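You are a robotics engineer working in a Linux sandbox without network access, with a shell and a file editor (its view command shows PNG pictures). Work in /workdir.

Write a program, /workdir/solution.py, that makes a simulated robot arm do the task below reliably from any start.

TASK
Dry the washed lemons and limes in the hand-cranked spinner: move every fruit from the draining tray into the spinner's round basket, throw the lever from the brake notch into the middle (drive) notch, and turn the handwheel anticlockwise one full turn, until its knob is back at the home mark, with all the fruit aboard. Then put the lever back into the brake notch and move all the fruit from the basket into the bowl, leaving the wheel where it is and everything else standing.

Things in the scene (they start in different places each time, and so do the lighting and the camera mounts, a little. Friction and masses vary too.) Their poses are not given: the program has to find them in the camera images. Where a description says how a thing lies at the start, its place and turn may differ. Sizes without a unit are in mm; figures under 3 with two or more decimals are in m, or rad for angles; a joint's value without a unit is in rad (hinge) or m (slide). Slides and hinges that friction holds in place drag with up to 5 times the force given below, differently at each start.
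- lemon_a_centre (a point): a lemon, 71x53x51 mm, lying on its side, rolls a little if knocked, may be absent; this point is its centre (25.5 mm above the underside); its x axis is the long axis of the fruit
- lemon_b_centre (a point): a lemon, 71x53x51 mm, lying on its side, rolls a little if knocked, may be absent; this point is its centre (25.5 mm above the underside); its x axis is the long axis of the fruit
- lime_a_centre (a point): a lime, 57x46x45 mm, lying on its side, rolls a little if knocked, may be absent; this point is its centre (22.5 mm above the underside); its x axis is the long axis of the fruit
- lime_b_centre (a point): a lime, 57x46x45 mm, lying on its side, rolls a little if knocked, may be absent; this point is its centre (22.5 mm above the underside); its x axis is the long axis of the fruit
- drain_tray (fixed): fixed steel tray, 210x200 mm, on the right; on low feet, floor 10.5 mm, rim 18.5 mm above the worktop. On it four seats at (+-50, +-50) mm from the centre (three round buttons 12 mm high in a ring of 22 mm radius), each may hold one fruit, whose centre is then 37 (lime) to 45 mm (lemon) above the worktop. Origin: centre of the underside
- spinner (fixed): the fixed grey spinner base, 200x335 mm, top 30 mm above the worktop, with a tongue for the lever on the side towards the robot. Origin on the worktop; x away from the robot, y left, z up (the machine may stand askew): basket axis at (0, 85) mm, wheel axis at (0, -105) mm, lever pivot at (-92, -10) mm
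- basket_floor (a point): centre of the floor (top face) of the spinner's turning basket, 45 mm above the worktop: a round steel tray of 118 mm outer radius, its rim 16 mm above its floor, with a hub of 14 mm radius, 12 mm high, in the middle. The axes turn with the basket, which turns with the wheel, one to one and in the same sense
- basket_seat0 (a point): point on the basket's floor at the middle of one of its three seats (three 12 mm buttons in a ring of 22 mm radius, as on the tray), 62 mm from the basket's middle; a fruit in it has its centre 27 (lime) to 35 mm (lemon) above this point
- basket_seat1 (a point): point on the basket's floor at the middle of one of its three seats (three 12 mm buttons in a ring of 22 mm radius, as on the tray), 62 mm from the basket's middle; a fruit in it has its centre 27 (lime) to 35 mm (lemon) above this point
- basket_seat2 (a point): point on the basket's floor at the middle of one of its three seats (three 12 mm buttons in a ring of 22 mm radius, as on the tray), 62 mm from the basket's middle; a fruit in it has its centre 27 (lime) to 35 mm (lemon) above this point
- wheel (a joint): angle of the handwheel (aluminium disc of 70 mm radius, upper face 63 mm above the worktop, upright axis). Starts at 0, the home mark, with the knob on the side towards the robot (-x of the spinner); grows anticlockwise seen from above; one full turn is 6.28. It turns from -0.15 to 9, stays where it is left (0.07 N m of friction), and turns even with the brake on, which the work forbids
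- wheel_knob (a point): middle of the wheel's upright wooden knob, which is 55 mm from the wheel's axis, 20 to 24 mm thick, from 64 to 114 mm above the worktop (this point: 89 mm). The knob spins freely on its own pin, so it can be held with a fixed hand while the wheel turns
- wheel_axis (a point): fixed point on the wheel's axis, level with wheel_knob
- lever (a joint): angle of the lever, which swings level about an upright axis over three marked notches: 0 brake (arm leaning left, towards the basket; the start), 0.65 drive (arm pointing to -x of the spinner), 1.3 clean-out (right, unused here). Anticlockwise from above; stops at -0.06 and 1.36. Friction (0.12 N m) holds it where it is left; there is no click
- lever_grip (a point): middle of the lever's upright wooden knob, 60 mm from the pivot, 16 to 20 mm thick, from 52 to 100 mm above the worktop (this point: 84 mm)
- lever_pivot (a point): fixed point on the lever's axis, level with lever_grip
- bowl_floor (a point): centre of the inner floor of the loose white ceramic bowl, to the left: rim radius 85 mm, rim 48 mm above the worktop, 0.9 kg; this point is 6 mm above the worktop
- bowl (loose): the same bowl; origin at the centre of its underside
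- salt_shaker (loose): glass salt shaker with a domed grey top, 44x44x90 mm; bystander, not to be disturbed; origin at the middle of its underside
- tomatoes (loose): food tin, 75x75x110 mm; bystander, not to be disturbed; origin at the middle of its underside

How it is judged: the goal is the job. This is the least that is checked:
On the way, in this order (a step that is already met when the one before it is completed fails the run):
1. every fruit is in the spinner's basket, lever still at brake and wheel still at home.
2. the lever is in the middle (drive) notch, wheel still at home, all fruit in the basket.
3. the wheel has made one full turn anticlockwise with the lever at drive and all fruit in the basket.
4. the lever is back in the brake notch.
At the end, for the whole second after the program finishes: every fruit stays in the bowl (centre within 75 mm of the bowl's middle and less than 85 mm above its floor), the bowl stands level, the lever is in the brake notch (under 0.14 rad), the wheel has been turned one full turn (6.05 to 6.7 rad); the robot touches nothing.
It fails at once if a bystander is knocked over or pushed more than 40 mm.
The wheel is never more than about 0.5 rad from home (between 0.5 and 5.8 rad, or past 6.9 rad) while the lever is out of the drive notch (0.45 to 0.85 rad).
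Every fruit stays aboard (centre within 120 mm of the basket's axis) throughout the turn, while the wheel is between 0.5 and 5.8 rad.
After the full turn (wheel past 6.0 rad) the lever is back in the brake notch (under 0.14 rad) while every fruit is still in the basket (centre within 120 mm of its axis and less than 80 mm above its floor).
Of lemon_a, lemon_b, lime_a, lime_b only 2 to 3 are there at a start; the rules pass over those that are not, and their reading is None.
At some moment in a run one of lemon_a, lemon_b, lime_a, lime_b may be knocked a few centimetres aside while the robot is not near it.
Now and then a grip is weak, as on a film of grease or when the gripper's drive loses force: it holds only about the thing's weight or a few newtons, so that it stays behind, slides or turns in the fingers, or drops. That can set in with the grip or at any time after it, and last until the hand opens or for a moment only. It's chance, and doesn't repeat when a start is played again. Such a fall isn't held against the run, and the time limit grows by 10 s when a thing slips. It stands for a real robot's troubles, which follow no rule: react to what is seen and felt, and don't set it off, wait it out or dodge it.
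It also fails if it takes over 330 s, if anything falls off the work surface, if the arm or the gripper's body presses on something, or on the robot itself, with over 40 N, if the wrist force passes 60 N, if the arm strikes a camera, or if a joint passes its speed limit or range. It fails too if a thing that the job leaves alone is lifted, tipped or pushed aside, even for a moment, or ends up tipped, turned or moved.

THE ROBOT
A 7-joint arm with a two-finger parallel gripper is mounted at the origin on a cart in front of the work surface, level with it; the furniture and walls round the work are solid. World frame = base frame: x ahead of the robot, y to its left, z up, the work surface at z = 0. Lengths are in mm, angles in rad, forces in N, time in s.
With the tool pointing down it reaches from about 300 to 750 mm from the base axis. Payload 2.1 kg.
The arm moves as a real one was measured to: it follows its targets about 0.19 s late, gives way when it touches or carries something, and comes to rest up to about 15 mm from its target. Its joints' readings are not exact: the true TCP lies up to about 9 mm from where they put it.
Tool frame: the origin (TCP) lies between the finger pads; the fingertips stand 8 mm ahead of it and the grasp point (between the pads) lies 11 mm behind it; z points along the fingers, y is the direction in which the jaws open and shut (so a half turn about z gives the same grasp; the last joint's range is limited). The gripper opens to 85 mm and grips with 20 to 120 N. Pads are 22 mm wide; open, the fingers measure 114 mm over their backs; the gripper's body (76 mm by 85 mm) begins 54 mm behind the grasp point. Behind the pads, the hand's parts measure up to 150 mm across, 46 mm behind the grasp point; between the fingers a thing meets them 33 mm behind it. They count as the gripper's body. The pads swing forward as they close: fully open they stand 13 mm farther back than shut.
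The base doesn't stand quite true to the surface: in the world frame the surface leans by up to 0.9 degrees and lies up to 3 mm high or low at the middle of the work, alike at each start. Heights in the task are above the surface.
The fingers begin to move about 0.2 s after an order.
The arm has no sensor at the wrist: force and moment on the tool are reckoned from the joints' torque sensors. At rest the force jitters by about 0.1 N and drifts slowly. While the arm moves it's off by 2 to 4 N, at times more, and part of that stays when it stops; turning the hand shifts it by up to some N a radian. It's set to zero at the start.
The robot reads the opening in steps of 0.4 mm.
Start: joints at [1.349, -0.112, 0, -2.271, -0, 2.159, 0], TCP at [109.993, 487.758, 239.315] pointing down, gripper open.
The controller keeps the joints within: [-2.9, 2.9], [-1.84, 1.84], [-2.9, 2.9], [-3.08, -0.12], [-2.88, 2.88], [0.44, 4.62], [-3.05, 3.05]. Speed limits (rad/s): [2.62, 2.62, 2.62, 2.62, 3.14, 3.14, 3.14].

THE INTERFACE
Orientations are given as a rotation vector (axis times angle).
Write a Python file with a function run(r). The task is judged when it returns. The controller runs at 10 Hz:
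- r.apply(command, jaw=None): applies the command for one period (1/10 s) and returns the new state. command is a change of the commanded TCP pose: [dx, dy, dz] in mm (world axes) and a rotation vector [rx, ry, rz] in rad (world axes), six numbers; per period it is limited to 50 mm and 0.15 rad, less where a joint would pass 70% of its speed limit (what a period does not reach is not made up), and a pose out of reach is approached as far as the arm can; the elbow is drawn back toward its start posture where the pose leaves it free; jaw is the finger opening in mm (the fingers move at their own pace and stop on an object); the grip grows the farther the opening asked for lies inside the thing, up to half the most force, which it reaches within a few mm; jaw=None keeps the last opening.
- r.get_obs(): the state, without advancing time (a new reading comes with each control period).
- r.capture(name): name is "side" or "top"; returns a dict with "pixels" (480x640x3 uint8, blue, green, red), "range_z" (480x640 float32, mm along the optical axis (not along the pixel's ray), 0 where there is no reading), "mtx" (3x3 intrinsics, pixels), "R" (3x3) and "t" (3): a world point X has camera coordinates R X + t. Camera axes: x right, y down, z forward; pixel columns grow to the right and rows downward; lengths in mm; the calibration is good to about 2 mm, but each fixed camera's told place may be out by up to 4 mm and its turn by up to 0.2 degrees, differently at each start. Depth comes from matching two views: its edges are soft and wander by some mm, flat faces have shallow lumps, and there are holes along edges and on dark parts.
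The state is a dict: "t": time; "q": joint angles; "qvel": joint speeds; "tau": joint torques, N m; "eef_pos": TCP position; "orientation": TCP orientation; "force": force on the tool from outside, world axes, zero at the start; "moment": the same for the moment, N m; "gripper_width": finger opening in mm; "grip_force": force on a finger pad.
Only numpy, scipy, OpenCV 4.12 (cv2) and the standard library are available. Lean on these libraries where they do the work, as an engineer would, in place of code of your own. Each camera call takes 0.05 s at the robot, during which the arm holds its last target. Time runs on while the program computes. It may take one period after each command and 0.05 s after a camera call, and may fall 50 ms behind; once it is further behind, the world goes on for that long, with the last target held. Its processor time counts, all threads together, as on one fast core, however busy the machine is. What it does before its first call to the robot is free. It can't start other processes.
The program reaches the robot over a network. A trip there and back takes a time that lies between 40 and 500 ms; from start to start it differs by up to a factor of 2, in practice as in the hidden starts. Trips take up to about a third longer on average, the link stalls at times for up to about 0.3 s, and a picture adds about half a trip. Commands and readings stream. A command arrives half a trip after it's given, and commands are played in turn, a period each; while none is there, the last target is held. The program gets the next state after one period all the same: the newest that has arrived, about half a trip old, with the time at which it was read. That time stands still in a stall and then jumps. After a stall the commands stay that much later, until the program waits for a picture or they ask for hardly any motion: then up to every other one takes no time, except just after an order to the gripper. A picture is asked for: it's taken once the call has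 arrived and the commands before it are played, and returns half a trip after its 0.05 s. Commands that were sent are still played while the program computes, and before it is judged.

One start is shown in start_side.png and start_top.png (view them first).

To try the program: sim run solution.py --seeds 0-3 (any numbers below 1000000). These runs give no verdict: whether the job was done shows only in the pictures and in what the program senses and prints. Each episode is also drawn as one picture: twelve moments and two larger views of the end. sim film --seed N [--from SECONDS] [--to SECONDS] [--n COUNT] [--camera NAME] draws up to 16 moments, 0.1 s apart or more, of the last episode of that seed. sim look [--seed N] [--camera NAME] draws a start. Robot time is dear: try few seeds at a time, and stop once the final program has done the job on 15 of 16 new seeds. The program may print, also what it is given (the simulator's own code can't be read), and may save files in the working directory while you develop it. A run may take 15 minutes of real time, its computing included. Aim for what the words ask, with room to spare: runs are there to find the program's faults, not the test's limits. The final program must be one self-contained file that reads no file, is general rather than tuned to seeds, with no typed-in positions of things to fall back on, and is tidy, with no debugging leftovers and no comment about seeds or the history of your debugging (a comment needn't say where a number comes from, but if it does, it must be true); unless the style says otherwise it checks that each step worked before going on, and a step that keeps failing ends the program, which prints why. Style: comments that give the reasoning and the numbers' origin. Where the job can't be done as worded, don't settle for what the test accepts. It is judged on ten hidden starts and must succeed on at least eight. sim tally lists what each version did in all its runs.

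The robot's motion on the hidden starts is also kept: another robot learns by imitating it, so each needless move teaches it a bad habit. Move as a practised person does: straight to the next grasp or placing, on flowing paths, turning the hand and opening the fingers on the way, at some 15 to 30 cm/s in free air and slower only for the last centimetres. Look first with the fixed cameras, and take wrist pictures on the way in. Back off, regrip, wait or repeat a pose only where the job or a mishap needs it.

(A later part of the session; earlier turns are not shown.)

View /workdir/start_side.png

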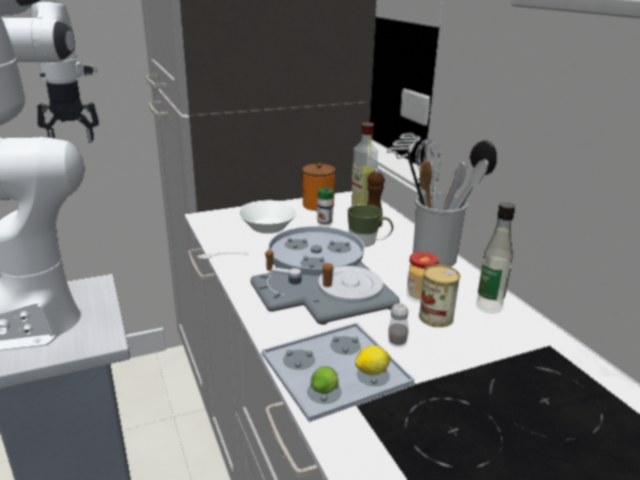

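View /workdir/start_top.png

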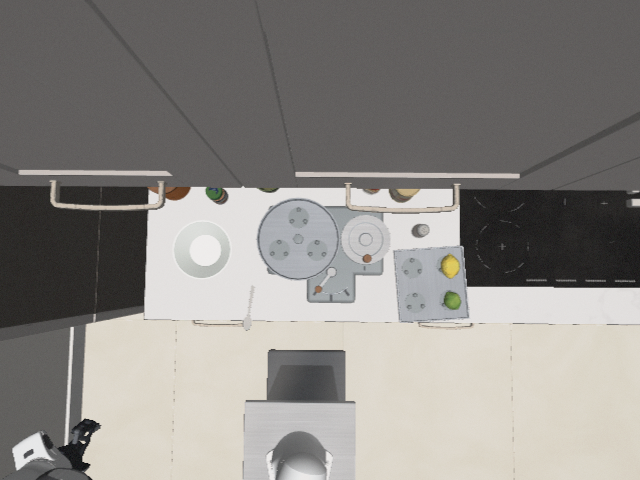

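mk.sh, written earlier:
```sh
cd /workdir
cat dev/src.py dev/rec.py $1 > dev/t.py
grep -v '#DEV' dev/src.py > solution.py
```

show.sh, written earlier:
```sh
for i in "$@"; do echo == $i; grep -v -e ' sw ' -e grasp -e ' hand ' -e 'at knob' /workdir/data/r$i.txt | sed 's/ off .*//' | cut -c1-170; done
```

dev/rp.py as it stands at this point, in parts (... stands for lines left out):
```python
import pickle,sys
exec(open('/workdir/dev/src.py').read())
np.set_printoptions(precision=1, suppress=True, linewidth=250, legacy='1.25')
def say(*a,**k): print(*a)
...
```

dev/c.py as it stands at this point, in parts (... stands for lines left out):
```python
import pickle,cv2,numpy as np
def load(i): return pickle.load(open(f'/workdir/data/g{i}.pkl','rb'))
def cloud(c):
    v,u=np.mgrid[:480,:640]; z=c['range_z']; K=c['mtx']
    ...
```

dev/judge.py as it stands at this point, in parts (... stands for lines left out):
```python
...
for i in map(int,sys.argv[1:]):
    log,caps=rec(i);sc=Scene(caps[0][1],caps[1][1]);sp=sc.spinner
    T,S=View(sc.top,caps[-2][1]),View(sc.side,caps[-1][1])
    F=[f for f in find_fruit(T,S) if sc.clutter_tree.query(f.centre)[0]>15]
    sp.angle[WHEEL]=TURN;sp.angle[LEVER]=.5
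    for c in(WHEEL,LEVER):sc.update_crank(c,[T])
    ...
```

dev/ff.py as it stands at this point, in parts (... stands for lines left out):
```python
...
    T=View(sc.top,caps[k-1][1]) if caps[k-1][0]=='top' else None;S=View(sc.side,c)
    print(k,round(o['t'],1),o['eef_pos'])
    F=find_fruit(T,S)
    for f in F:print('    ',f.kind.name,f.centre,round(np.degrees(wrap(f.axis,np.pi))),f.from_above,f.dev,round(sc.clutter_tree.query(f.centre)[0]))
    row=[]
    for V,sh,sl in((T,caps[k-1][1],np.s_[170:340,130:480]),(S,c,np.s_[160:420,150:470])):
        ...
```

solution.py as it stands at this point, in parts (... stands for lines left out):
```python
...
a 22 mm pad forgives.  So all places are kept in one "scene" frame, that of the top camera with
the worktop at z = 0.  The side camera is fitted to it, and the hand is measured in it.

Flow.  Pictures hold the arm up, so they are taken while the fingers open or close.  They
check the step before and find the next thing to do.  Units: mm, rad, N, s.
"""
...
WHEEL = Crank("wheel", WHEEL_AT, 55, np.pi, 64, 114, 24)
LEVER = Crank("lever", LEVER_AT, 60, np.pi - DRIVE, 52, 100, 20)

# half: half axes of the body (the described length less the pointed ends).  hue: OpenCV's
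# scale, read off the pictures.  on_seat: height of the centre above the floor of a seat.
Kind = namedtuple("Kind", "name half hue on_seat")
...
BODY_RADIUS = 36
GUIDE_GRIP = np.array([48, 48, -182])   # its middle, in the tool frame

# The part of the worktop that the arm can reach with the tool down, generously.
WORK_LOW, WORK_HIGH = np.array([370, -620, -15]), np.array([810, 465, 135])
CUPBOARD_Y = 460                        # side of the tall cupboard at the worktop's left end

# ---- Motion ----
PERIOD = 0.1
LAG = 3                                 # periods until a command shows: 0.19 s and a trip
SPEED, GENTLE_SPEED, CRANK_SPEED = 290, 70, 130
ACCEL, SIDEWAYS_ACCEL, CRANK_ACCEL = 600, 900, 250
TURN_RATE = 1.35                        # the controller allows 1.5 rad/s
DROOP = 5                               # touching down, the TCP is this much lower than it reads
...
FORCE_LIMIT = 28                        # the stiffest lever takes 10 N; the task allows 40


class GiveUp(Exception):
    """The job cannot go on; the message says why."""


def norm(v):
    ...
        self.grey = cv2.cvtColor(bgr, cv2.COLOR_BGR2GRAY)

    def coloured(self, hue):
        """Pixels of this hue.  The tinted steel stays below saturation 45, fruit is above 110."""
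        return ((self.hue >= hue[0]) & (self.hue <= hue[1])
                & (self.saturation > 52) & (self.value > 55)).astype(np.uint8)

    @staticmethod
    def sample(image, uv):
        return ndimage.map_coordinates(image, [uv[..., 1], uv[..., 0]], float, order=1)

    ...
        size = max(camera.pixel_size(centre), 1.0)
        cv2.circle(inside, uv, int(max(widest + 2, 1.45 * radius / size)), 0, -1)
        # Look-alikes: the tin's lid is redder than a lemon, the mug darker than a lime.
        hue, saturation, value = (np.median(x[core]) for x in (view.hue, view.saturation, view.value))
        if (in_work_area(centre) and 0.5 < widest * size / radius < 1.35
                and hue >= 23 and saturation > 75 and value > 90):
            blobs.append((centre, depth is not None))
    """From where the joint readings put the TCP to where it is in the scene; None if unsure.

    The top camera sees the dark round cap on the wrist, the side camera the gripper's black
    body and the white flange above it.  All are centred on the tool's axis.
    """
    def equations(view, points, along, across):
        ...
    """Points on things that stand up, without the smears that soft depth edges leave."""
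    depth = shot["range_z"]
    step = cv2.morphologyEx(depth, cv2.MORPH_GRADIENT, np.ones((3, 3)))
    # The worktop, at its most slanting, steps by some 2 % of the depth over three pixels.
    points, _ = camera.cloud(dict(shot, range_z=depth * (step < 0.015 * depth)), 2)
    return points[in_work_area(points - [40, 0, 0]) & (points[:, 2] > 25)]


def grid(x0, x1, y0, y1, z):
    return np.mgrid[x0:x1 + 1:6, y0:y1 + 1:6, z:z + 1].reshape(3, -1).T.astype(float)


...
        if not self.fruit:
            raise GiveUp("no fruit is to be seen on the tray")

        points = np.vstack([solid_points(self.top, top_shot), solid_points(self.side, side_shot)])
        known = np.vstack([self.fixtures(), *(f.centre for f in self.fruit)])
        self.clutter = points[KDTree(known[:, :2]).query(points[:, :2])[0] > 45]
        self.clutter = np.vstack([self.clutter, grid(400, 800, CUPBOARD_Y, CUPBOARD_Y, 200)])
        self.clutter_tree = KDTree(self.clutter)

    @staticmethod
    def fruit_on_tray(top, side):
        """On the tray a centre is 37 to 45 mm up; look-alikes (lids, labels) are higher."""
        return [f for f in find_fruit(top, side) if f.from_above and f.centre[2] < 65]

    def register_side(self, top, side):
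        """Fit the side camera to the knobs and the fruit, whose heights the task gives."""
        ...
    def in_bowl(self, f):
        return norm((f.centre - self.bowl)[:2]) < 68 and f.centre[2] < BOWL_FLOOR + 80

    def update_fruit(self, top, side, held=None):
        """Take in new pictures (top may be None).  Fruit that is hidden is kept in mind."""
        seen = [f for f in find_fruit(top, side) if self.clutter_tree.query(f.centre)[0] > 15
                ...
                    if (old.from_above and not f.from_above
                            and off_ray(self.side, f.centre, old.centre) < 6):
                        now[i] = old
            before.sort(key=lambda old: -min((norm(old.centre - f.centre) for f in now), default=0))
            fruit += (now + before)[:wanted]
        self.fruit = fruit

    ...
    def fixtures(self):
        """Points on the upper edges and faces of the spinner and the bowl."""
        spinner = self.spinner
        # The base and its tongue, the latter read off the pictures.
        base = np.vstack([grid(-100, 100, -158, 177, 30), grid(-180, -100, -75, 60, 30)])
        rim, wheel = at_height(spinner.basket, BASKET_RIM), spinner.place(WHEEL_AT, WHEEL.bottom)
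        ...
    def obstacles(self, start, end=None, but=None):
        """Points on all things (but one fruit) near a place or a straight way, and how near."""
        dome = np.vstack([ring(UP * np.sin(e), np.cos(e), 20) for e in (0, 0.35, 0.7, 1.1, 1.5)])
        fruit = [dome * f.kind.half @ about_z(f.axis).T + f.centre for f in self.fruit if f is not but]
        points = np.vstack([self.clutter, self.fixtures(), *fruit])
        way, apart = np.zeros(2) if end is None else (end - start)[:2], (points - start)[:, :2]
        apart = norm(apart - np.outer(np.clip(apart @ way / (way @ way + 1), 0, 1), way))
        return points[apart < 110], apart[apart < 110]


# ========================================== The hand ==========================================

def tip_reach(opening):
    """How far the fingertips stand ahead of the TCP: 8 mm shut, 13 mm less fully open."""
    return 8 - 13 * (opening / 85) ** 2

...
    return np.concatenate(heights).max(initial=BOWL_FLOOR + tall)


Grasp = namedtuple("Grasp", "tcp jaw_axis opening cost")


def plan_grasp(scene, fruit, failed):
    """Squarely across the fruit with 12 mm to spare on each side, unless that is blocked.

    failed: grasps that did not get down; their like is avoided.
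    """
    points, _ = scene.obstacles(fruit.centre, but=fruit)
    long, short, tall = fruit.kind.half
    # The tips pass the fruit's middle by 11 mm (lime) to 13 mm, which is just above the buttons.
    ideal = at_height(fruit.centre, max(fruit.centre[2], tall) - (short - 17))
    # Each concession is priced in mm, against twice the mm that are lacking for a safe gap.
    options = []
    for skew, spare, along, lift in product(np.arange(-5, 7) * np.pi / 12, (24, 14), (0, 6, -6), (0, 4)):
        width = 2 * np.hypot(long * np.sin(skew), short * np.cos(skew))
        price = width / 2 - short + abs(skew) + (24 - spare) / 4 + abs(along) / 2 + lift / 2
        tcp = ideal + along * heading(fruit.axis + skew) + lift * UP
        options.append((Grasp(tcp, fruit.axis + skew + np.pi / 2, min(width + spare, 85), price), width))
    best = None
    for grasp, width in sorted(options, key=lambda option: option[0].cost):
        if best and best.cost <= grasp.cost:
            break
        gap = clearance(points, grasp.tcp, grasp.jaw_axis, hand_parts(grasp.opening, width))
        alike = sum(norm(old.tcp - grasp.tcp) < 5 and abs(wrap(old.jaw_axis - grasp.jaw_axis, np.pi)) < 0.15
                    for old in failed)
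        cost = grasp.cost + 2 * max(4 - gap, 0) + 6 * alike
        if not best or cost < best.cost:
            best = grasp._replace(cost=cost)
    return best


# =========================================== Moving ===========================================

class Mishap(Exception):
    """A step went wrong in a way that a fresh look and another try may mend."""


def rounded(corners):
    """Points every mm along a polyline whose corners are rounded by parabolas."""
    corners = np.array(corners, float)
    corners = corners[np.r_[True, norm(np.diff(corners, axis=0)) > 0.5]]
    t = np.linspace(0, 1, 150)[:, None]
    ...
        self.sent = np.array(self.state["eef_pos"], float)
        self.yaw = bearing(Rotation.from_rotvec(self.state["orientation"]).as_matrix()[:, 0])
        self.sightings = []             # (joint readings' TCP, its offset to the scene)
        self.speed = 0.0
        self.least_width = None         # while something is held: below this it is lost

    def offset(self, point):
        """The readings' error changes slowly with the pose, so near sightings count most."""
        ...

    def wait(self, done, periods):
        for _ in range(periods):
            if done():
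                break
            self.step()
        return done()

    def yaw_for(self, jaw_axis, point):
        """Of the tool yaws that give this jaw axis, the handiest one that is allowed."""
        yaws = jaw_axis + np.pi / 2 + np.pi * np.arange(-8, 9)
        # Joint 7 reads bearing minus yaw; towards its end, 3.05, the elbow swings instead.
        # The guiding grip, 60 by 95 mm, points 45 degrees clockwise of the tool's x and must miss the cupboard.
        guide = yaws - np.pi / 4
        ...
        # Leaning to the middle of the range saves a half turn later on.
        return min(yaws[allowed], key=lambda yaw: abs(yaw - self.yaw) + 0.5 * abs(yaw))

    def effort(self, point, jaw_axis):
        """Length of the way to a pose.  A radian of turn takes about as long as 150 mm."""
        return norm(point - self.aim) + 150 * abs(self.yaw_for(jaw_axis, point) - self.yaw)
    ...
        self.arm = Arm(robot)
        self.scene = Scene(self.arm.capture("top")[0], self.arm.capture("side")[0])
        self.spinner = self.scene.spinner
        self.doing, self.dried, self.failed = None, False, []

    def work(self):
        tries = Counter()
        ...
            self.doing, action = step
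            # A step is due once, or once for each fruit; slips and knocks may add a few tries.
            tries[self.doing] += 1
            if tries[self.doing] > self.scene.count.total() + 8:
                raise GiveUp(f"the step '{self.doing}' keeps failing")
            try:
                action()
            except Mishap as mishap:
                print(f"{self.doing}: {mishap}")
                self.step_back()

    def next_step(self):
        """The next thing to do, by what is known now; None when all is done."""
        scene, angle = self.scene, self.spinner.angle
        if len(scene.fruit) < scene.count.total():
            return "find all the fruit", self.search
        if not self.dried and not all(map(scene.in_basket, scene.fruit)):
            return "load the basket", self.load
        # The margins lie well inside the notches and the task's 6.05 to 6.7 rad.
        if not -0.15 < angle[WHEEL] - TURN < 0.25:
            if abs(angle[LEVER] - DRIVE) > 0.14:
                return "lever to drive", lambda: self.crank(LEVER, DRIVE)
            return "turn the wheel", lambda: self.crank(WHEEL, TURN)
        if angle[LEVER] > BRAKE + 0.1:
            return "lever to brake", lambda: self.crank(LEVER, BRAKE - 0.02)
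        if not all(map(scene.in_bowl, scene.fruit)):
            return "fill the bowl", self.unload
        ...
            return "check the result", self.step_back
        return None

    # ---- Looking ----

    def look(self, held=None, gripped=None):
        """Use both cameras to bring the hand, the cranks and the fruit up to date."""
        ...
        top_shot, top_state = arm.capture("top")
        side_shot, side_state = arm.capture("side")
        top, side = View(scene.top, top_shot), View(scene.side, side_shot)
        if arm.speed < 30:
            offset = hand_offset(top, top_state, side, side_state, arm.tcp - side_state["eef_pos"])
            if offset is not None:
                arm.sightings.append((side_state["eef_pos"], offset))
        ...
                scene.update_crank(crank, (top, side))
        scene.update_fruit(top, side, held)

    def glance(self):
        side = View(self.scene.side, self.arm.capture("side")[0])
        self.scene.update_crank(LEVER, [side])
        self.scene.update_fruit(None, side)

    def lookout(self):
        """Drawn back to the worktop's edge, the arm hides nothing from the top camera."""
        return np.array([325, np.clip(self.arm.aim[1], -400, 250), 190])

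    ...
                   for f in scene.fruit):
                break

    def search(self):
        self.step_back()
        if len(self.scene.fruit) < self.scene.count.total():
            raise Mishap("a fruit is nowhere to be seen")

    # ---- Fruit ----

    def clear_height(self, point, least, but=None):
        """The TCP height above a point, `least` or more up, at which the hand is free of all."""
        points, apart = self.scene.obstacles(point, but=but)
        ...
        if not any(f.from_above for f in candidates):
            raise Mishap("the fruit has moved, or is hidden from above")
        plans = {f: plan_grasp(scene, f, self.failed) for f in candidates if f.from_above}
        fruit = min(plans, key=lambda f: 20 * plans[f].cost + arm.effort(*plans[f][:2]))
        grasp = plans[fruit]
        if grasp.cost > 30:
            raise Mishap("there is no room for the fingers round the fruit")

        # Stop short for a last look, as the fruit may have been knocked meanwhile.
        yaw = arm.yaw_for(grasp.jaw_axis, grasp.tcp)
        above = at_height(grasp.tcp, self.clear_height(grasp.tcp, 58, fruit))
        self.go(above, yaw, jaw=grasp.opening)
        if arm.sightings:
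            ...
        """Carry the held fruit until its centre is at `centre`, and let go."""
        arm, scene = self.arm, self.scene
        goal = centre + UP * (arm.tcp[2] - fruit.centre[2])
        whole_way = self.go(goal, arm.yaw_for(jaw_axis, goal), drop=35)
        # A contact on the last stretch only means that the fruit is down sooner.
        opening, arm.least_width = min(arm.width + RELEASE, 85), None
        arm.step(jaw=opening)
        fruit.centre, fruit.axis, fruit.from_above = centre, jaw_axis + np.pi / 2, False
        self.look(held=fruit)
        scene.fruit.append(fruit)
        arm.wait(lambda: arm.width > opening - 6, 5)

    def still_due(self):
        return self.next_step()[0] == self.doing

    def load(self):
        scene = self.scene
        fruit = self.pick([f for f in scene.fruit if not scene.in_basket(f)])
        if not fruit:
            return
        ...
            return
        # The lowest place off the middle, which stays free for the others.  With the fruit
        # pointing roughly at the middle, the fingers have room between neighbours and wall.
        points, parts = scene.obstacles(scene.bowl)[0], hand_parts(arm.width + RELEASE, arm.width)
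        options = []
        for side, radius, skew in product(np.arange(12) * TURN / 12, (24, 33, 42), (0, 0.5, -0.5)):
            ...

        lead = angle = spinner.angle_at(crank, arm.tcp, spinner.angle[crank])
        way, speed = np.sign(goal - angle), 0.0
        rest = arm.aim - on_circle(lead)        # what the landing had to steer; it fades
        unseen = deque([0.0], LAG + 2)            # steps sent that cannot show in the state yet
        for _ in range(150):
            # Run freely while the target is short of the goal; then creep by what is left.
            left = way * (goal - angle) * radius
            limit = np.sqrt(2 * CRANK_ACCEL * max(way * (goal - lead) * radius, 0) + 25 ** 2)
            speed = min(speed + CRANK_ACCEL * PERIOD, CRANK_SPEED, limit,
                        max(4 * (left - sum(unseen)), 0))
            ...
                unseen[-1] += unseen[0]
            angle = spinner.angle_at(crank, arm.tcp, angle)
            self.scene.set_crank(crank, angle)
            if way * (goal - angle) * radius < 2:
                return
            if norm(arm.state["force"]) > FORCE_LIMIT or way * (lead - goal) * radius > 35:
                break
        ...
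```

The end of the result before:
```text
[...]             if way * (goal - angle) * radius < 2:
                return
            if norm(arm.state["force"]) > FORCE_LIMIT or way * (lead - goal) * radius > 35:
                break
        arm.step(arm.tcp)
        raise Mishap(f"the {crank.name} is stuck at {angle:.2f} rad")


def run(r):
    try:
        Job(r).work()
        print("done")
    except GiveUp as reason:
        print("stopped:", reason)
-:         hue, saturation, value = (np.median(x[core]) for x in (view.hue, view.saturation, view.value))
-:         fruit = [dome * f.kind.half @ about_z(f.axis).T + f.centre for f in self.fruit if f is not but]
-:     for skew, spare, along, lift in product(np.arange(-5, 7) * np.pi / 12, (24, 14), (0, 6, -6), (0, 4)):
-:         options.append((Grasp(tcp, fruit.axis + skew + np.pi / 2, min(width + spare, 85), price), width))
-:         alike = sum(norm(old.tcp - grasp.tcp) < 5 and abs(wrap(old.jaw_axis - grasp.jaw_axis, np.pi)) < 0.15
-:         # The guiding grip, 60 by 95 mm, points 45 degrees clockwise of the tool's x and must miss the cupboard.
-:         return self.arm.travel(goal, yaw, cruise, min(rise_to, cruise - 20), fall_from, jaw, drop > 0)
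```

```bash
cd /workdir; python3 - <<'E'
s=open('dev/src.py').read()
def rep(a,b):
    global s
    assert s.count(a)==1,(s.count(a),a)
    s=s.replace(a,b)
def between(a,b,new):
    global s
    i=s.index(a);j=s.index(b,i);s=s[:i]+new+s[j:]
between("Flow.  Pictures","\"\"\"\nfrom","""Flow.  Pictures hold the arm up, so most are taken while the fingers open or close.  They check
the step before and show what is due next.  After a mishap the arm draws back, looks, and goes
on from what it sees.  Units: mm, rad, N, s.
""")
between("# half: half axes","Kind = ","""# half: half axes of the body (the described length less the pointed ends).  hue: on OpenCV's
# scale, read off the pictures.  on_seat: centre above a seat's floor, as the cameras measure it.
""")
between("# The part of the worktop","\n# ---- Motion","""# Where things are looked for: the worktop as far as the arm reaches, generously.
WORK_LOW, WORK_HIGH = np.array([370, -620, -15]), np.array([810, 465, 135])
""")
rep("SPEED, GENTLE_SPEED, CRANK_SPEED = 290, 70, 130\n","SPEED, GENTLE_SPEED, CRANK_SPEED = 290, 70, 130     # free air, last centimetres, on a knob\n")
rep("class GiveUp(Exception):\n    \"\"\"The job cannot go on; the message says why.\"\"\"\n",'''class Mishap(Exception):
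    """A step went wrong in a way that a fresh look and another try may mend."""


class GiveUp(Exception):
    """The job cannot go on; the message says why."""
''')
i=s.rindex("class Mishap");j=s.index("def rounded");s=s[:i]+s[j:]
rep("The tinted steel stays below saturation 45, fruit is above 110.","Fruit and wood have a saturation of about 100 or more, steel far less.") if 0 else None
between('        """Pixels of this hue.',"        return ((self.hue",'        """Pixels of this hue, down to half the saturation of pale fruit: its shaded edge."""\n')
rep("        hue, saturation, value = (np.median(x[core]) for x in (view.hue, view.saturation, view.value))\n","        hue, saturation, value = (np.median(image[core])\n                                  for image in (view.hue, view.saturation, view.value))\n")
rep("    body and the white flange above it.  All are centred on the tool's axis.","    body and the lower edge of the white flange above it.")
rep("    # The worktop, at its most slanting, steps by some 2 % of the depth over three pixels.\n","    # A step of 1.5 % within three pixels is twice what the worktop's slant makes from the side.\n")
rep("    return points[in_work_area(points - [40, 0, 0]) & (points[:, 2] > 25)]\n","    return points[points[:, 2] > 25]\n")
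between("        points = np.vstack([solid_points","    @staticmethod\n    def fruit_on_tray",'''        points = np.vstack([solid_points(self.top, top_shot), solid_points(self.side, side_shot)])
        # A tall cupboard closes the worktop's left end.  Above the clutter only its side shows.
        x, y, z = points.T
        tall = y[(x > WORK_LOW[0]) & (x < WORK_HIGH[0]) & (y > 0) & (z > 200) & (z < 450)]
        self.wall = np.median(tall) if len(tall) > 100 else WORK_HIGH[1]
        # Clutter is whatever else stands there, up to a hand's width beyond the arm's reach.
        points = points[in_work_area(points - [40, 0, 0]) & (y < self.wall - 20)]
        known = np.vstack([self.fixtures(), *(f.centre for f in self.fruit)])
        self.clutter = points[KDTree(known[:, :2]).query(points[:, :2])[0] > 45]

''')
between("    def update_fruit","        if held:",'''    def is_clutter(self, f):
        """A lid or label that looks like fruit stood in that place from the start."""
        apart = self.clutter - f.centre
        return np.sum((norm(apart[:, :2]) < 12) & (apart[:, 2] > -10)) > 2

    def update_fruit(self, top, side, held=None):
        """Take in new pictures (top may be None).  Fruit that is hidden is kept in mind."""
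        seen = [f for f in find_fruit(top, side) if not self.is_clutter(f)]
''')
rep("            before.sort(key=lambda old: -min((norm(old.centre - f.centre) for f in now), default=0))\n","""            # Of the old ones not seen again, those near a newcomer have become that one.
            before.sort(key=lambda old: min((norm(old.centre - f.centre) for f in now), default=0),
                        reverse=True)
""")
rep("# The base and its tongue, the latter read off the pictures.","# The base, its tongue, and the hubs of wheel and lever are placed as the pictures show.")
rep("        fruit = [dome * f.kind.half @ about_z(f.axis).T + f.centre for f in self.fruit if f is not but]\n","        fruit = [dome * f.kind.half @ about_z(f.axis).T + f.centre\n                 for f in self.fruit if f is not but]\n")
rep("        return points[apart < 110], apart[apart < 110]\n",'''        return points[apart < 110], apart[apart < 110]

    def surroundings(self, place, but=None):
        """What a hand that comes down at a place must miss: the things, and the cupboard."""
        wall = grid(place[0] - 90, place[0] + 90, self.wall, self.wall, 400)
        return np.vstack([self.obstacles(place, but=but)[0], wall])
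''')
rep("    return np.mgrid[x0:x1 + 1:6, y0:y1 + 1:6, z:z + 1].reshape(3, -1).T.astype(float)","    \"\"\"Points every 6 mm on a level rectangle.\"\"\"\n    return np.array(list(product(np.arange(x0, x1 + 1, 6.0), np.arange(y0, y1 + 1, 6.0), [z])))")
between("def plan_grasp","\n\n# ====",'''def plan_grasp(scene, fruit, failed):
    """Squarely across the fruit with 12 mm to spare on each side, unless that is blocked.

    failed: grasps that did not get down; their like is avoided.
    """
    points = scene.surroundings(fruit.centre, but=fruit)
    long, short, tall = fruit.kind.half
    # The tips pass the fruit's middle by 11 mm (lime) to 13 mm, which is just above the buttons.
    ideal = at_height(fruit.centre, max(fruit.centre[2], tall) - (short - 17))
    # Each concession has a price in mm, weighed against twice what a gap lacks of 4 mm.
    options = []
    skews = np.arange(-5, 7) * np.pi / 12
    for skew, spare, along, lift in product(skews, (24, 14), (0, 6, -6), (0, 4)):
        width = 2 * np.hypot(long * np.sin(skew), short * np.cos(skew))
        price = width / 2 - short + abs(skew) + (24 - spare) / 4 + abs(along) / 2 + lift / 2
        options.append(Grasp(ideal + along * heading(fruit.axis + skew) + lift * UP,
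                             fruit.axis + skew + np.pi / 2, min(width + spare, 85), width, price))
    best = None
    for grasp in sorted(options, key=lambda grasp: grasp.cost):
        if best and best.cost <= grasp.cost:
            break
        gap = clearance(points, grasp.tcp, grasp.jaw_axis, hand_parts(grasp.opening, grasp.width))
        alike = sum(norm(old.tcp - grasp.tcp) < 5
                    and abs(wrap(old.jaw_axis - grasp.jaw_axis, np.pi)) < 0.15 for old in failed)
        cost = grasp.cost + 2 * max(4 - gap, 0) + 6 * alike
        if not best or cost < best.cost:
            best = grasp._replace(cost=cost)
    return best
''')
rep('"tcp jaw_axis opening cost"','"tcp jaw_axis opening width cost"')
rep("points, parts = scene.obstacles(scene.bowl)[0], hand_parts(arm.width + RELEASE, arm.width)","points, parts = scene.surroundings(scene.bowl), hand_parts(arm.width + RELEASE, arm.width)")
rep("        self.speed = 0.0\n","        self.speed = 0.0\n        self.wall = np.inf              # y of the cupboard, once it is seen\n")
between("        # Joint 7 reads bearing","    def effort",'''        # Joint 7 reads bearing minus yaw; at its end, 3.05, the elbow would swing instead.
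        barred = np.abs(yaws - bearing(point)) > 2.3
        # The guiding grip, 95 mm long and 60 wide, points 45 degrees clockwise of the tool's x.
        guide = yaws - np.pi / 4
        leftmost = point[1] + 95 * np.sin(guide) + 30 * np.abs(np.cos(guide))
        # Leaning to the middle of the range saves a half turn later on.
        cost = np.abs(yaws - self.yaw) + 0.5 * np.abs(yaws)
        return yaws[np.argmin(cost + 50 * barred + 20 * (leftmost > self.wall - 18))]

''')
rep("        self.doing, self.dried, self.failed = None, False, []\n",'''        self.arm.wall = self.scene.wall
        self.doing = None
        self.upset = False              # a mishap has made what is known doubtful
        self.dried = False              # the wheel has been turned and the brake is on again
        self.failed = []                # grasps that did not get down
''')
rep('''                print(f"{self.doing}: {mishap}")
                self.step_back()
''','''                print(f"{self.doing}: {mishap}")
                self.upset = True
''')
rep('''            if tries[self.doing] > self.scene.count.total() + 8:''','''            if tries[self.doing] > 12:''')
between("        if len(scene.fruit) < scene.count.total():\n            return \"find","            if abs(angle[LEVER]",'''        if self.upset or len(scene.fruit) < scene.count.total():
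            return "look again", self.step_back
        if not self.dried and not all(map(scene.in_basket, scene.fruit)):
            return "load the basket", self.load
        # The margins lie inside the notches and the task's 6.05 to 6.7 rad.  Once the brake is
        # on, a nudge of the basket is worth mending only if it comes near those limits.
        short, past = (0.2, 0.37) if self.dried else (0.13, 0.22)
        if not TURN - short < angle[WHEEL] < TURN + past:
''')
rep("        if angle[LEVER] > BRAKE + 0.1:\n            return \"lever to brake\", lambda: self.crank(LEVER, BRAKE - 0.02)","        if angle[LEVER] > BRAKE + 0.1:\n            return \"lever to brake\", lambda: self.crank(LEVER, BRAKE)")
rep("            if way * (goal - angle) * radius < 2:\n","            if way * (goal - angle) * radius < 1:\n")
rep("            left = way * (goal - angle) * radius\n","            # Aiming 1 mm past it keeps the creep from dying out just short.\n            left = way * (goal - angle) * radius + 1\n")
between("                break\n\n    def search","    # ---- Fruit",'''                break
        self.upset = False
        if len(scene.fruit) < scene.count.total():
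            raise Mishap("a fruit is nowhere to be seen")

''')
between("    def clear_height","    def pick",'''    def clear_height(self, point, least, margin=22, but=None):
        """A TCP height at least so far above a point, and a margin above all things round it."""
        points, apart = self.scene.obstacles(point, but=but)
        return max(point[2] + least, points[apart < 62, 2].max(initial=0) + margin)

    def go(self, goal, yaw, drop=0.0, jaw=None):
        """Arch to the goal no higher than needed, so that a fruit that slips does not fall far.

        With a `drop` the hand lands, coming straight down at least so far.
        """
        start = self.arm.aim
        points, apart = self.scene.obstacles(start, goal)
        # A held fruit hangs up to 18 mm below the TCP, 28 if it turns.  On top comes room for
        # the arm's sag.  Past the fingers' backs, 55 mm out, the hand's underside rises.
        hang = 28 if self.arm.least_width else 10
        over = (points[:, 2] + hang + 22 - 1.5 * np.maximum(apart - 55, 0)).max(initial=0)
        fall_from = self.clear_height(goal, drop) if drop else goal[2]
        cruise = max(over, fall_from + 20 * (goal[2] < over))
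        rise_to = min(self.clear_height(start, 18, hang), cruise - 20)
        return self.arm.travel(goal, yaw, cruise, rise_to, fall_from, jaw, land=drop > 0)

    # ---- Fruit ----

''')
rep("    # ---- Fruit ----\n\n    def clear_height","    # ---- Ways ----\n\n    def clear_height")
rep("self.clear_height(grasp.tcp, 58, fruit)","self.clear_height(grasp.tcp, 58, but=fruit)")
rep("        fruit = min(plans, key=lambda f: 20 * plans[f].cost + arm.effort(*plans[f][:2]))\n","        fruit = min(plans, key=lambda f: 20 * plans[f].cost\n                    + arm.effort(plans[f].tcp, plans[f].jaw_axis))\n")
rep("        if grasp.cost > 30:\n","        if grasp.cost > 30:             # some 10 mm into an obstacle at best\n")
rep("""        whole_way = self.go(goal, arm.yaw_for(jaw_axis, goal), drop=35)
        say("   put", whole_way,""","""        # A contact on the last stretch only means that the fruit is down sooner.
        self.go(goal, arm.yaw_for(jaw_axis, goal), drop=35)
        say("   put",""")
rep("""#DEV
        # A contact on the last stretch only means that the fruit is down sooner.
""","#DEV\n")
rep("    def still_due(self):\n        return self.next_step()[0] == self.doing\n\n","")
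rep("    # ---- Looking ----\n","    def still_due(self):\n        \"\"\"Whether the latest look bears out the steps before this one.\"\"\"\n        return self.next_step()[0] == self.doing\n\n    # ---- Looking ----\n")
rep("    def glance(self):\n","    def glance(self):\n        \"\"\"One picture from the side, which sees under the hand.\"\"\"\n")
rep("        if arm.speed < 30:\n","        if arm.speed < 30:              # else picture and state may be over a mm apart\n")
rep("# what the landing had to steer; it fades","# the landing's allowance; it fades")
rep("deque([0.0], LAG + 2)            # steps sent that cannot show in the state yet","deque([0.0], LAG + 2)          # steps that do not show yet; a knob adds lag")
rep("            if done():\n                break\n            self.step()\n        return done()\n","            if done():\n                break\n            self.step()\n")
rep("        \"\"\"Drawn back to the worktop's edge, the arm hides","        \"\"\"Drawn back off the worktop, the arm hides")
open('dev/src.py','w').write(s)
E
sh dev/mk.sh; awk 'length>100' solution.py; sed -i 's/sc.clutter_tree.query(f.centre)\[0\]>15/not sc.is_clutter(f)/' dev/judge.py; sed -i 's/round(sc.clutter_tree.query(f.centre)\[0\])/sc.is_clutter(f)/' dev/ff.py
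python3 - <<'E'
import sys; sys.path.insert(0,'dev')
from rp import *
for i in range(12):
    d=pickle.load(open(f'data/g{i}.pkl','rb'));sc=Scene(d['top0'],d['side0'])
    print(round(sc.wall),len(sc.clutter),[(round(f.centre[2]),sc.is_clutter(f)) for f in find_fruit(View(sc.top,d['top0']),View(sc.side,d['side0']))],end=' | ')
E
echo; sed -i "s/else 6; say/else 12; say/; s/else 20)/else 55)/" dev/inj.py
cat > dev/ti.sh <<'E'
cd /workdir; (cat dev/inj.py; echo "PLAN=$2") > dev/injp.py; cat dev/src.py dev/rec.py dev/injp.py > dev/ti.py; sim run dev/ti.py --seeds $1 | grep -v drawn
E
sh dev/ti.sh 119 "{2:3,3:19,7:12,11:4}"; sh dev/ti.sh 112 "{3:16,6:20,9:8}"; python3 dev/judge.py 13 14;  sh dev/show.sh 13 14 | grep -v -e 'look miss' -e closed
```

View /workdir/data/j.png

```text
466 838 [(43, False), (44, False), (35, False)] | 467 760 [(44, False), (35, False), (38, False)] | 466 878 [(44, False), (37, False), (38, False)] | 464 820 [(44, False), (38, False)] | 471 783 [(44, False), (37, False)] | 464 893 [(43, False), (38, False)] | 462 856 [(43, False), (38, False)] | 459 857 [(44, False), (43, False), (37, False)] | 459 926 [(44, False), (38, False), (37, False)] | 468 681 [(44, False), (44, False), (38, False)] | 461 997 [(41, False), (44, False)] | 465 897 [(43, False), (43, False), (38, False)] | 
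seed 119: ran (101.12 s, 0.36 s of it while the program computed)
  peaks (forces smoothed over 0.04 s; joint_speed as a share of its limit): {'wrist_N': 24.03, 'joint_speed': 0.52}
  printed:
    load the basket: it slipped out of the fingers
    load the basket: it slipped out of the fingers
    fill the bowl: a finger met something on the way down
    fill the bowl: a finger met something on the way down
    fill the bowl: a finger met something on the way down
    done
    record 13 end 99.1
1 run
seed 112: ran (72.42 s, 0.3 s of it while the program computed)
  peaks (forces smoothed over 0.04 s; joint_speed as a share of its limit): {'wrist_N': 8.04, 'joint_speed': 0.45}
  printed:
    load the basket: it slipped out of the fingers
    fill the bowl: it slipped out of the fingers
    done
    record 14 end 70.5
1 run
13 t 98 N 3 r,z [(35, 41), (351, -11), (38, 50), (31, 29)] wheel 6.32 lever 0.06 q7 2.2 q3 0.8 ['load the basket: it slipped out of the fingers', 'load the basket: it slipped out of the fingers', 'fill the bowl: a finger met something on the way down', 'fill the bowl: a finger met something on the way down', 'fill the bowl: a finger met something on the way down', 'done']
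14 t 70 N 3 r,z [(29, 31), (38, 50), (32, 37)] wheel 6.28 lever 0.02 q7 2.1 q3 0.7 ['load the basket: it slipped out of the fingers', 'fill the bowl: it slipped out of the fingers', 'done']
== 13
0.4 load the basket [0.0, 0.0] [('lemon', 528, -414, 43, True), ('lime', 422, -412, 37, True), ('lime', 520, -312, 37, True)]
   travel 0.43 False [109.9 487.2 233. ] [ 422.3 -412.4   89.4] yaw 1.28 by -0.07 up 89 cruise 109 down 89 40
   travel 5.89 True [ 422.7 -405.8   89.5] [ 422.3 -412.4   31.4] yaw 1.28 by 0.00 up 0 cruise 0 down 64 9
   held [ 1.4 -0.5  0.7] 42.035999999999994 60.01213234034367
   travel 8.0 True [ 426.5 -419.2   30.3] [686.1  61.5  70.7] yaw 1.42 by 0.14 up 48 cruise 158 down 106 32
   put [-2.2  1.9  2.8] 42.035999999999994 [-2.5  2.7  7.4]
12.0 load the basket [-0.01, 0.001] [('lemon', 527, -414, 43, True), ('lime', 520, -312, 37, True), ('lime', 686, 61, 76, False)]
   travel 12.03 False [693.   62.1  70.7] [ 520.  -312.2   88.9] yaw 0.03 by -1.39 up 108 cruise 140 down 89 23
   travel 14.62 True [ 523.1 -314.1   88.9] [ 520.  -312.2   30.9] yaw 0.03 by 0.00 up 0 cruise 0 down 64 8
   held [-0.4  0.8 -0.9] 42.408 60.029914285987616
   travel 16.23 True [ 523.2 -315.7   30.9] [585.9  22.5  69.1] yaw -0.68 by -0.71 up 49 cruise 158 down 104 25
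!! inject at grip 2 16.5333 [ 521.7 -320.2   35.7]
>> load the basket: it slipped out of the fingers
17.4 look again [-0.012, 0.013] [('lemon', 774, 74, -5, False), ('lime', 690, 62, 72, True)]
   travel 17.43 False [ 559.1 -138.3  158. ] [ 325.  -138.3  190. ] yaw -0.37 by 0.00 up 170 cruise 190 down 190 15
20.4 load the basket [-0.012, 0.013] [('lemon', 528, -414, 43, True), ('lime', 689, 62, 73, True), ('lime', 487, -309, 32, True)]
   travel 20.38 False [ 327.6 -141.2  192.2] [ 527.5 -413.8   91.2] yaw -1.28 by -0.90 up 91 cruise 111 down 91 18
   travel 22.65 True [ 530.7 -416.2   91.2] [ 527.5 -413.8   33.2] yaw -1.28 by 0.00 up 0 cruise 0 down 66 8
   held [-2.7  2.8  0.5] 49.848 62.049945838575695
   travel 24.28 True [ 529.1 -416.5   33.2] [585.9  22.5  73. ] yaw -0.68 by 0.60 up 51 cruise 158 down 108 28
!! inject at grip 3 26.1833 [ 577.3 -130.3  155.9]
>> load the basket: it slipped out of the fingers
27.2 look again [-0.012, 0.014] [('lime', 690, 62, 70, True), ('lime', 487, -309, 32, True)]
   travel 27.27 False [591.7  22.7  72.9] [325.   22.7 190. ] yaw -0.68 by 0.00 up 91 cruise 190 down 190 17
30.4 load the basket [-0.015, 0.013] [('lemon', 665, 4, 73, True), ('lime', 691, 62, 69, True), ('lime', 487, -309, 31, True)]
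   travel 30.44 False [326.7  21.1 189.9] [ 487.2 -309.3   83.5] yaw -2.01 by -1.33 up 83 cruise 103 down 83 19
   travel 32.62 True [ 490.1 -311.1   83.5] [ 487.2 -309.3   25.5] yaw -2.01 by 0.00 up 0 cruise 0 down 58 8
   held [-0.6 -0.4  2.3] 45.01199999999999 61.15158101369161
   travel 34.38 True [ 489.4 -311.2   25.5] [585.7  22.6  72.3] yaw -0.68 by 1.33 up 43 cruise 158 down 111 25
   put [-3.3  1.5  3.6] 45.01199999999999 [-2.5 -2.2  0.3]
37.7 lever to drive [-0.014, 0.001] [('lemon', 666, 5, 72, True), ('lime', 691, 62, 71, True), ('lime', 586, 23, 76, False)]
   travel 37.72 True [589.1  20.2  73.6] [478.1  32.7  85. ] yaw -0.79 by -0.11 up 108 cruise 137 down 117 16
42.3 turn the wheel [-0.015, 0.639] [('lemon', 665, 4, 73, True), ('lime', 691, 62, 65, True), ('lime', 584, 22, 72, True)]
   travel 42.33 True [463.7  -1.2  85. ] [ 543.3 -108.6   99. ] yaw -0.14 by -0.05 up 104 cruise 151 down 131 16
49.7 lever to brake [6.272, 0.639] [('lemon', 665, 4, 73, True), ('lime', 691, 62, 70, True), ('lime', 585, 22, 69, True)]
   travel 49.67 True [ 543.6 -108.8   97.8] [460.9  -0.8  85. ] yaw -0.15 by -0.01 up 118 cruise 140 down 117 16
!! inject at grip 7 53.4417 [476.5  21.8  88.5]
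54.1 fill the bowl [6.297, 0.01] [('lemon', 662, 5, 73, True), ('lime', 691, 64, 70, True), ('lime', 587, 21, 72, True)]
   travel 54.12 False [475.9  34.   85.2] [586.6  20.8 123.6] yaw -1.15 by -0.33 up 104 cruise 144 down 124 12
   travel 55.62 True [590.1  21.  123.6] [586.6  20.8  65.6] yaw -1.15 by 0.00 up 0 cruise 0 down 99 8
   held [2.3 1.5 0. ] 45.01199999999999 60.945117159280926
   travel 57.25 True [590.1  21.2  65.6] [538.  301.2  25.5] yaw -1.05 by 0.10 up 89 cruise 111 down 70 22
   put [-3.4 -0.4  5.7] 45.01199999999999 [-5.9 -2.9  1.3]
60.6 fill the bowl [6.295, 0.059] [('lemon', 661, 5, 73, True), ('lime', 691, 64, 68, True), ('lime', 538, 301, 32, False)]
   travel 60.6 False [543.7 300.8  25.5] [691.3  64.3 124.2] yaw -1.28 by -0.23 up 64 cruise 144 down 124 18
   travel 62.66 True [695.4  64.7 124.2] [691.3  64.3  66.2] yaw -1.28 by 0.00 up 0 cruise 0 down 99 8
>> fill the bowl: a finger met something on the way down
63.6 look again [6.295, 0.046] [('lemon', 661, 5, 73, True), ('lime', 691, 64, 68, True), ('lime', 538, 301, 32, False)]
   travel 64.35 False [695.4  64.7  90.9] [325.   64.7 190. ] yaw -1.28 by 0.00 up 109 cruise 190 down 190 20
67.3 fill the bowl [6.295, 0.059] [('lemon', 662, 5, 73, True), ('lime', 691, 64, 69, True), ('lime', 538, 292, 39, True)]
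   travel 67.33 False [327.1  64.9 190. ] [691.2  64.3 124.7] yaw -1.54 by -0.27 up 125 cruise 145 down 125 18
   travel 69.45 True [695.3  64.7 124.6] [691.2  64.3  66.7] yaw -1.54 by 0.00 up 0 cruise 0 down 100 8
>> fill the bowl: a finger met something on the way down
70.4 look again [6.295, 0.045] [('lemon', 662, 5, 73, True), ('lime', 691, 64, 69, True), ('lime', 538, 292, 39, True)]
   travel 71.13 False [695.3  64.7  90.5] [325.   64.7 190. ] yaw -1.54 by 0.00 up 109 cruise 190 down 190 20
74.2 fill the bowl [6.296, 0.059] [('lemon', 662, 5, 73, True), ('lime', 691, 64, 68, True), ('lime', 539, 292, 39, True)]
   travel 74.22 False [327.   65.  190.1] [691.3  64.3 124. ] yaw -1.81 by -0.26 up 124 cruise 144 down 124 18
   travel 76.28 True [695.4  64.7 124. ] [691.3  64.3  66. ] yaw -1.81 by 0.00 up 0 cruise 0 down 99 8
>> fill the bowl: a finger met something on the way down
77.2 look again [6.296, 0.045] [('lemon', 662, 5, 73, True), ('lime', 691, 64, 68, True), ('lime', 539, 292, 39, True)]
   travel 77.88 False [695.4  64.7  89.8] [325.   64.7 190. ] yaw -1.81 by 0.00 up 108 cruise 190 down 190 20
80.8 fill the bowl [6.296, 0.059] [('lemon', 661, 5, 73, True), ('lime', 691, 64, 70, True), ('lime', 539, 292, 39, True)]
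   travel 80.81 False [327.   65.1 190. ] [691.   64.1 122. ] yaw -2.06 by -0.26 up 122 cruise 142 down 122 18
   travel 83.05 True [695.1  64.5 122. ] [691.   64.1  64. ] yaw -2.06 by 0.00 up 0 cruise 0 down 97 8
   held [0.1 1.2 0.7] 43.151999999999994 60.27869645073224
   travel 84.88 True [695.1  64.5  64. ] [526.  346.   26.2] yaw -1.57 by 0.49 up 124 cruise 146 down 84 27
   put [-0.9  0.1  4.9] 42.408 [-3.6 -2.5 -0.3]
88.9 fill the bowl [6.313, 0.061] [('lemon', 662, 5, 72, True), ('lime', 539, 291, 41, True), ('lime', 526, 346, 32, False)]
   travel 88.88 False [531.2 349.1  25.7] [661.9   5.4 124.8] yaw 0.64 by 2.21 up 74 cruise 145 down 125 27
   travel 91.84 True [665.9   5.5 124.8] [661.9   5.4  66.8] yaw 0.64 by 0.00 up 0 cruise 0 down 100 8
   held [ 3.8 -3.5  2.6] 51.708 63.38245655402716
   travel 93.47 True [665.9   5.5  66.8] [489.6 301.   61.1] yaw 0.52 by -0.11 up 89 cruise 116 down 96 23
   put [1.6 1.1 5.5] 48.36 [-1.  -2.  -0.4]
96.6 check the result [6.319, 0.059] [('lime', 538, 291, 39, True), ('lime', 525, 342, 31, True), ('lemon', 490, 301, 64, False)]
   travel 96.59 False [494.5 303.7  61.3] [325. 250. 190.] yaw 0.52 by 0.00 up 99 cruise 190 down 190 15
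>> done
== 14
0.4 load the basket [0.0, 0.0] [('lemon', 434, -320, 43, True), ('lemon', 528, -321, 43, True), ('lime', 529, -422, 37, True)]
   travel 0.44 False [109.9 487.2 233. ] [ 528.6 -422.5   89.2] yaw 1.24 by -0.11 up 89 cruise 109 down 89 41
   travel 5.83 True [ 533.  -416.1   89.4] [ 528.6 -422.5   31.2] yaw 1.24 by 0.00 up 0 cruise 0 down 64 9
   held [ 1.3 -0.8 -0.1] 42.408 59.95146763511002
   travel 8.0 True [ 534.6 -429.7   30. ] [719.   25.5  69.9] yaw 1.75 by 0.51 up 48 cruise 158 down 105 30
   put [-2.3  2.4  2.9] 42.408 [ 2.8  1.4 -0.8]
11.8 load the basket [0.007, -0.004] [('lemon', 434, -320, 43, True), ('lemon', 528, -321, 43, True), ('lime', 719, 25, 76, False)]
   travel 11.82 False [726.1  25.7  69.9] [ 528.3 -320.7   91.1] yaw 0.55 by -1.20 up 108 cruise 140 down 91 23
   travel 14.43 True [ 531.5 -322.6   91.1] [ 528.3 -320.7   33.1] yaw 0.55 by 0.00 up 0 cruise 0 down 66 8
   held [-0.  -0.5  0.5] 49.104 61.31450756918639
   travel 16.59 True [ 530.4 -323.7   34. ] [617.9  61.9  73. ] yaw 0.70 by 0.15 up 52 cruise 150 down 108 26
   put [-3.2  2.5  4.8] 49.104 [ 0.8 -0.1  0.8]
20.1 load the basket [0.006, -0.003] [('lemon', 434, -320, 43, True), ('lime', 722, 27, 72, True), ('lemon', 618, 62, 82, False)]
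   travel 20.07 False [620.7  58.2  73.8] [ 433.8 -320.1   91.7] yaw -1.37 by -2.08 up 117 cruise 139 down 92 27
   travel 23.08 True [ 436.5 -321.9   91.6] [ 433.8 -320.1   33.7] yaw -1.37 by 0.00 up 0 cruise 0 down 67 8
   held [ 0.4  1.4 -0. ] 49.476 61.74028694629669
   travel 24.83 True [ 435.4 -322.3   33.7] [636.9 -43.8  72.5] yaw -0.35 by 1.03 up 52 cruise 138 down 107 24
!! inject at grip 3 26.4417 [ 561.  -150.1  141.5]
>> load the basket: it slipped out of the fingers
27.4 look again [0.007, -0.004] [('lemon', 614, 63, 76, True), ('lime', 722, 28, 73, True)]
   travel 27.52 False [643.3 -44.2  72.5] [325.  -44.2 190. ] yaw -0.35 by 0.00 up 90 cruise 190 down 190 19
30.9 lever to drive [0.001, -0.004] [('lemon', 614, 63, 77, True), ('lemon', 676, -71, 74, True), ('lime', 722, 27, 73, True)]
   travel 30.93 True [326.8 -46.1 192.7] [530.3 -66.9  85. ] yaw -0.48 by -0.14 up 117 cruise 137 down 117 17
35.8 turn the wheel [0.002, 0.635] [('lemon', 614, 63, 77, True), ('lemon', 676, -71, 74, True), ('lime', 722, 27, 73, True)]
   travel 35.76 True [ 523.5 -104.1   85.3] [ 636.  -182.2   99. ] yaw 0.17 by -0.05 up 104 cruise 151 down 131 16
44.0 lever to brake [6.266, 0.648] [('lemon', 615, 64, 77, True), ('lemon', 674, -71, 74, True), ('lime', 722, 26, 74, True)]
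   travel 44.01 True [ 636.3 -181.1   98.8] [ 524.2 -104.8   85. ] yaw 0.17 by -0.00 up 118 cruise 140 down 117 16
48.7 fill the bowl [6.282, 0.012] [('lemon', 676, -71, 73, True), ('lemon', 614, 64, 76, True), ('lime', 722, 27, 73, True)]
   travel 48.66 False [531.7 -68.6  85. ] [722.   26.8 124.9] yaw -1.12 by -0.62 up 104 cruise 145 down 125 15
   travel 50.44 True [726.4  27.  124.9] [722.   26.8  66.9] yaw -1.12 by 0.00 up 0 cruise 0 down 100 8
   held [-0.6 -2.  -1.2] 42.78 60.76783547177911
   travel 52.09 True [726.4  27.   66.9] [544.  208.2  24.8] yaw -1.05 by 0.08 up 89 cruise 152 down 70 22
   put [-1.4  2.2  4.4] 42.78 [ 0.5 -1.4  0.2]
55.2 fill the bowl [6.277, 0.022] [('lemon', 614, 64, 77, True), ('lemon', 675, -71, 73, True), ('lime', 544, 208, 32, False)]
   travel 55.2 False [548.1 209.5  24.8] [675.2 -71.3 121.3] yaw -1.33 by -0.29 up 64 cruise 141 down 121 19
   travel 57.37 True [679.3 -71.7 121.3] [675.2 -71.3  63.3] yaw -1.33 by 0.00 up 0 cruise 0 down 96 8
   held [-1.6  0.3 -0.3] 52.452 62.66842354780238
   travel 58.98 True [679.3 -71.3  63.3] [532.  262.   31.9] yaw -1.57 by -0.24 up 92 cruise 152 down 80 26
   put [-1.   0.1  5. ] 52.452 [-0.1 -2.1  3.6]
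62.5 fill the bowl [6.279, 0.022] [('lemon', 634, 39, 75, True), ('lime', 545, 201, 36, True), ('lemon', 532, 262, 42, False)]
   travel 62.49 False [538.  264.   31.6] [634.4  39.4 123.4] yaw -1.97 by -0.39 up 77 cruise 143 down 123 17
   travel 64.49 True [638.3  39.7 123.4] [634.4  39.4  65.4] yaw -1.97 by 0.00 up 0 cruise 0 down 98 8
   held [-0.2 -1.  -1.1] 51.708 62.36913900822401
   travel 66.13 True [638.5  40.1  64.2] [511.  192.6  64.5] yaw -1.59 by 0.37 up 85 cruise 120 down 100 18
!! inject at grip 9 66.9583 [638.7  44.5  97. ]
>> fill the bowl: it slipped out of the fingers
68.0 look again [6.279, 0.022] [('lemon', 522, 249, 35, True), ('lime', 545, 201, 36, True)]
   travel 68.08 False [516.1 194.6  64.5] [325.  194.6 190. ] yaw -1.59 by 0.00 up 83 cruise 190 down 190 15
>> done
```

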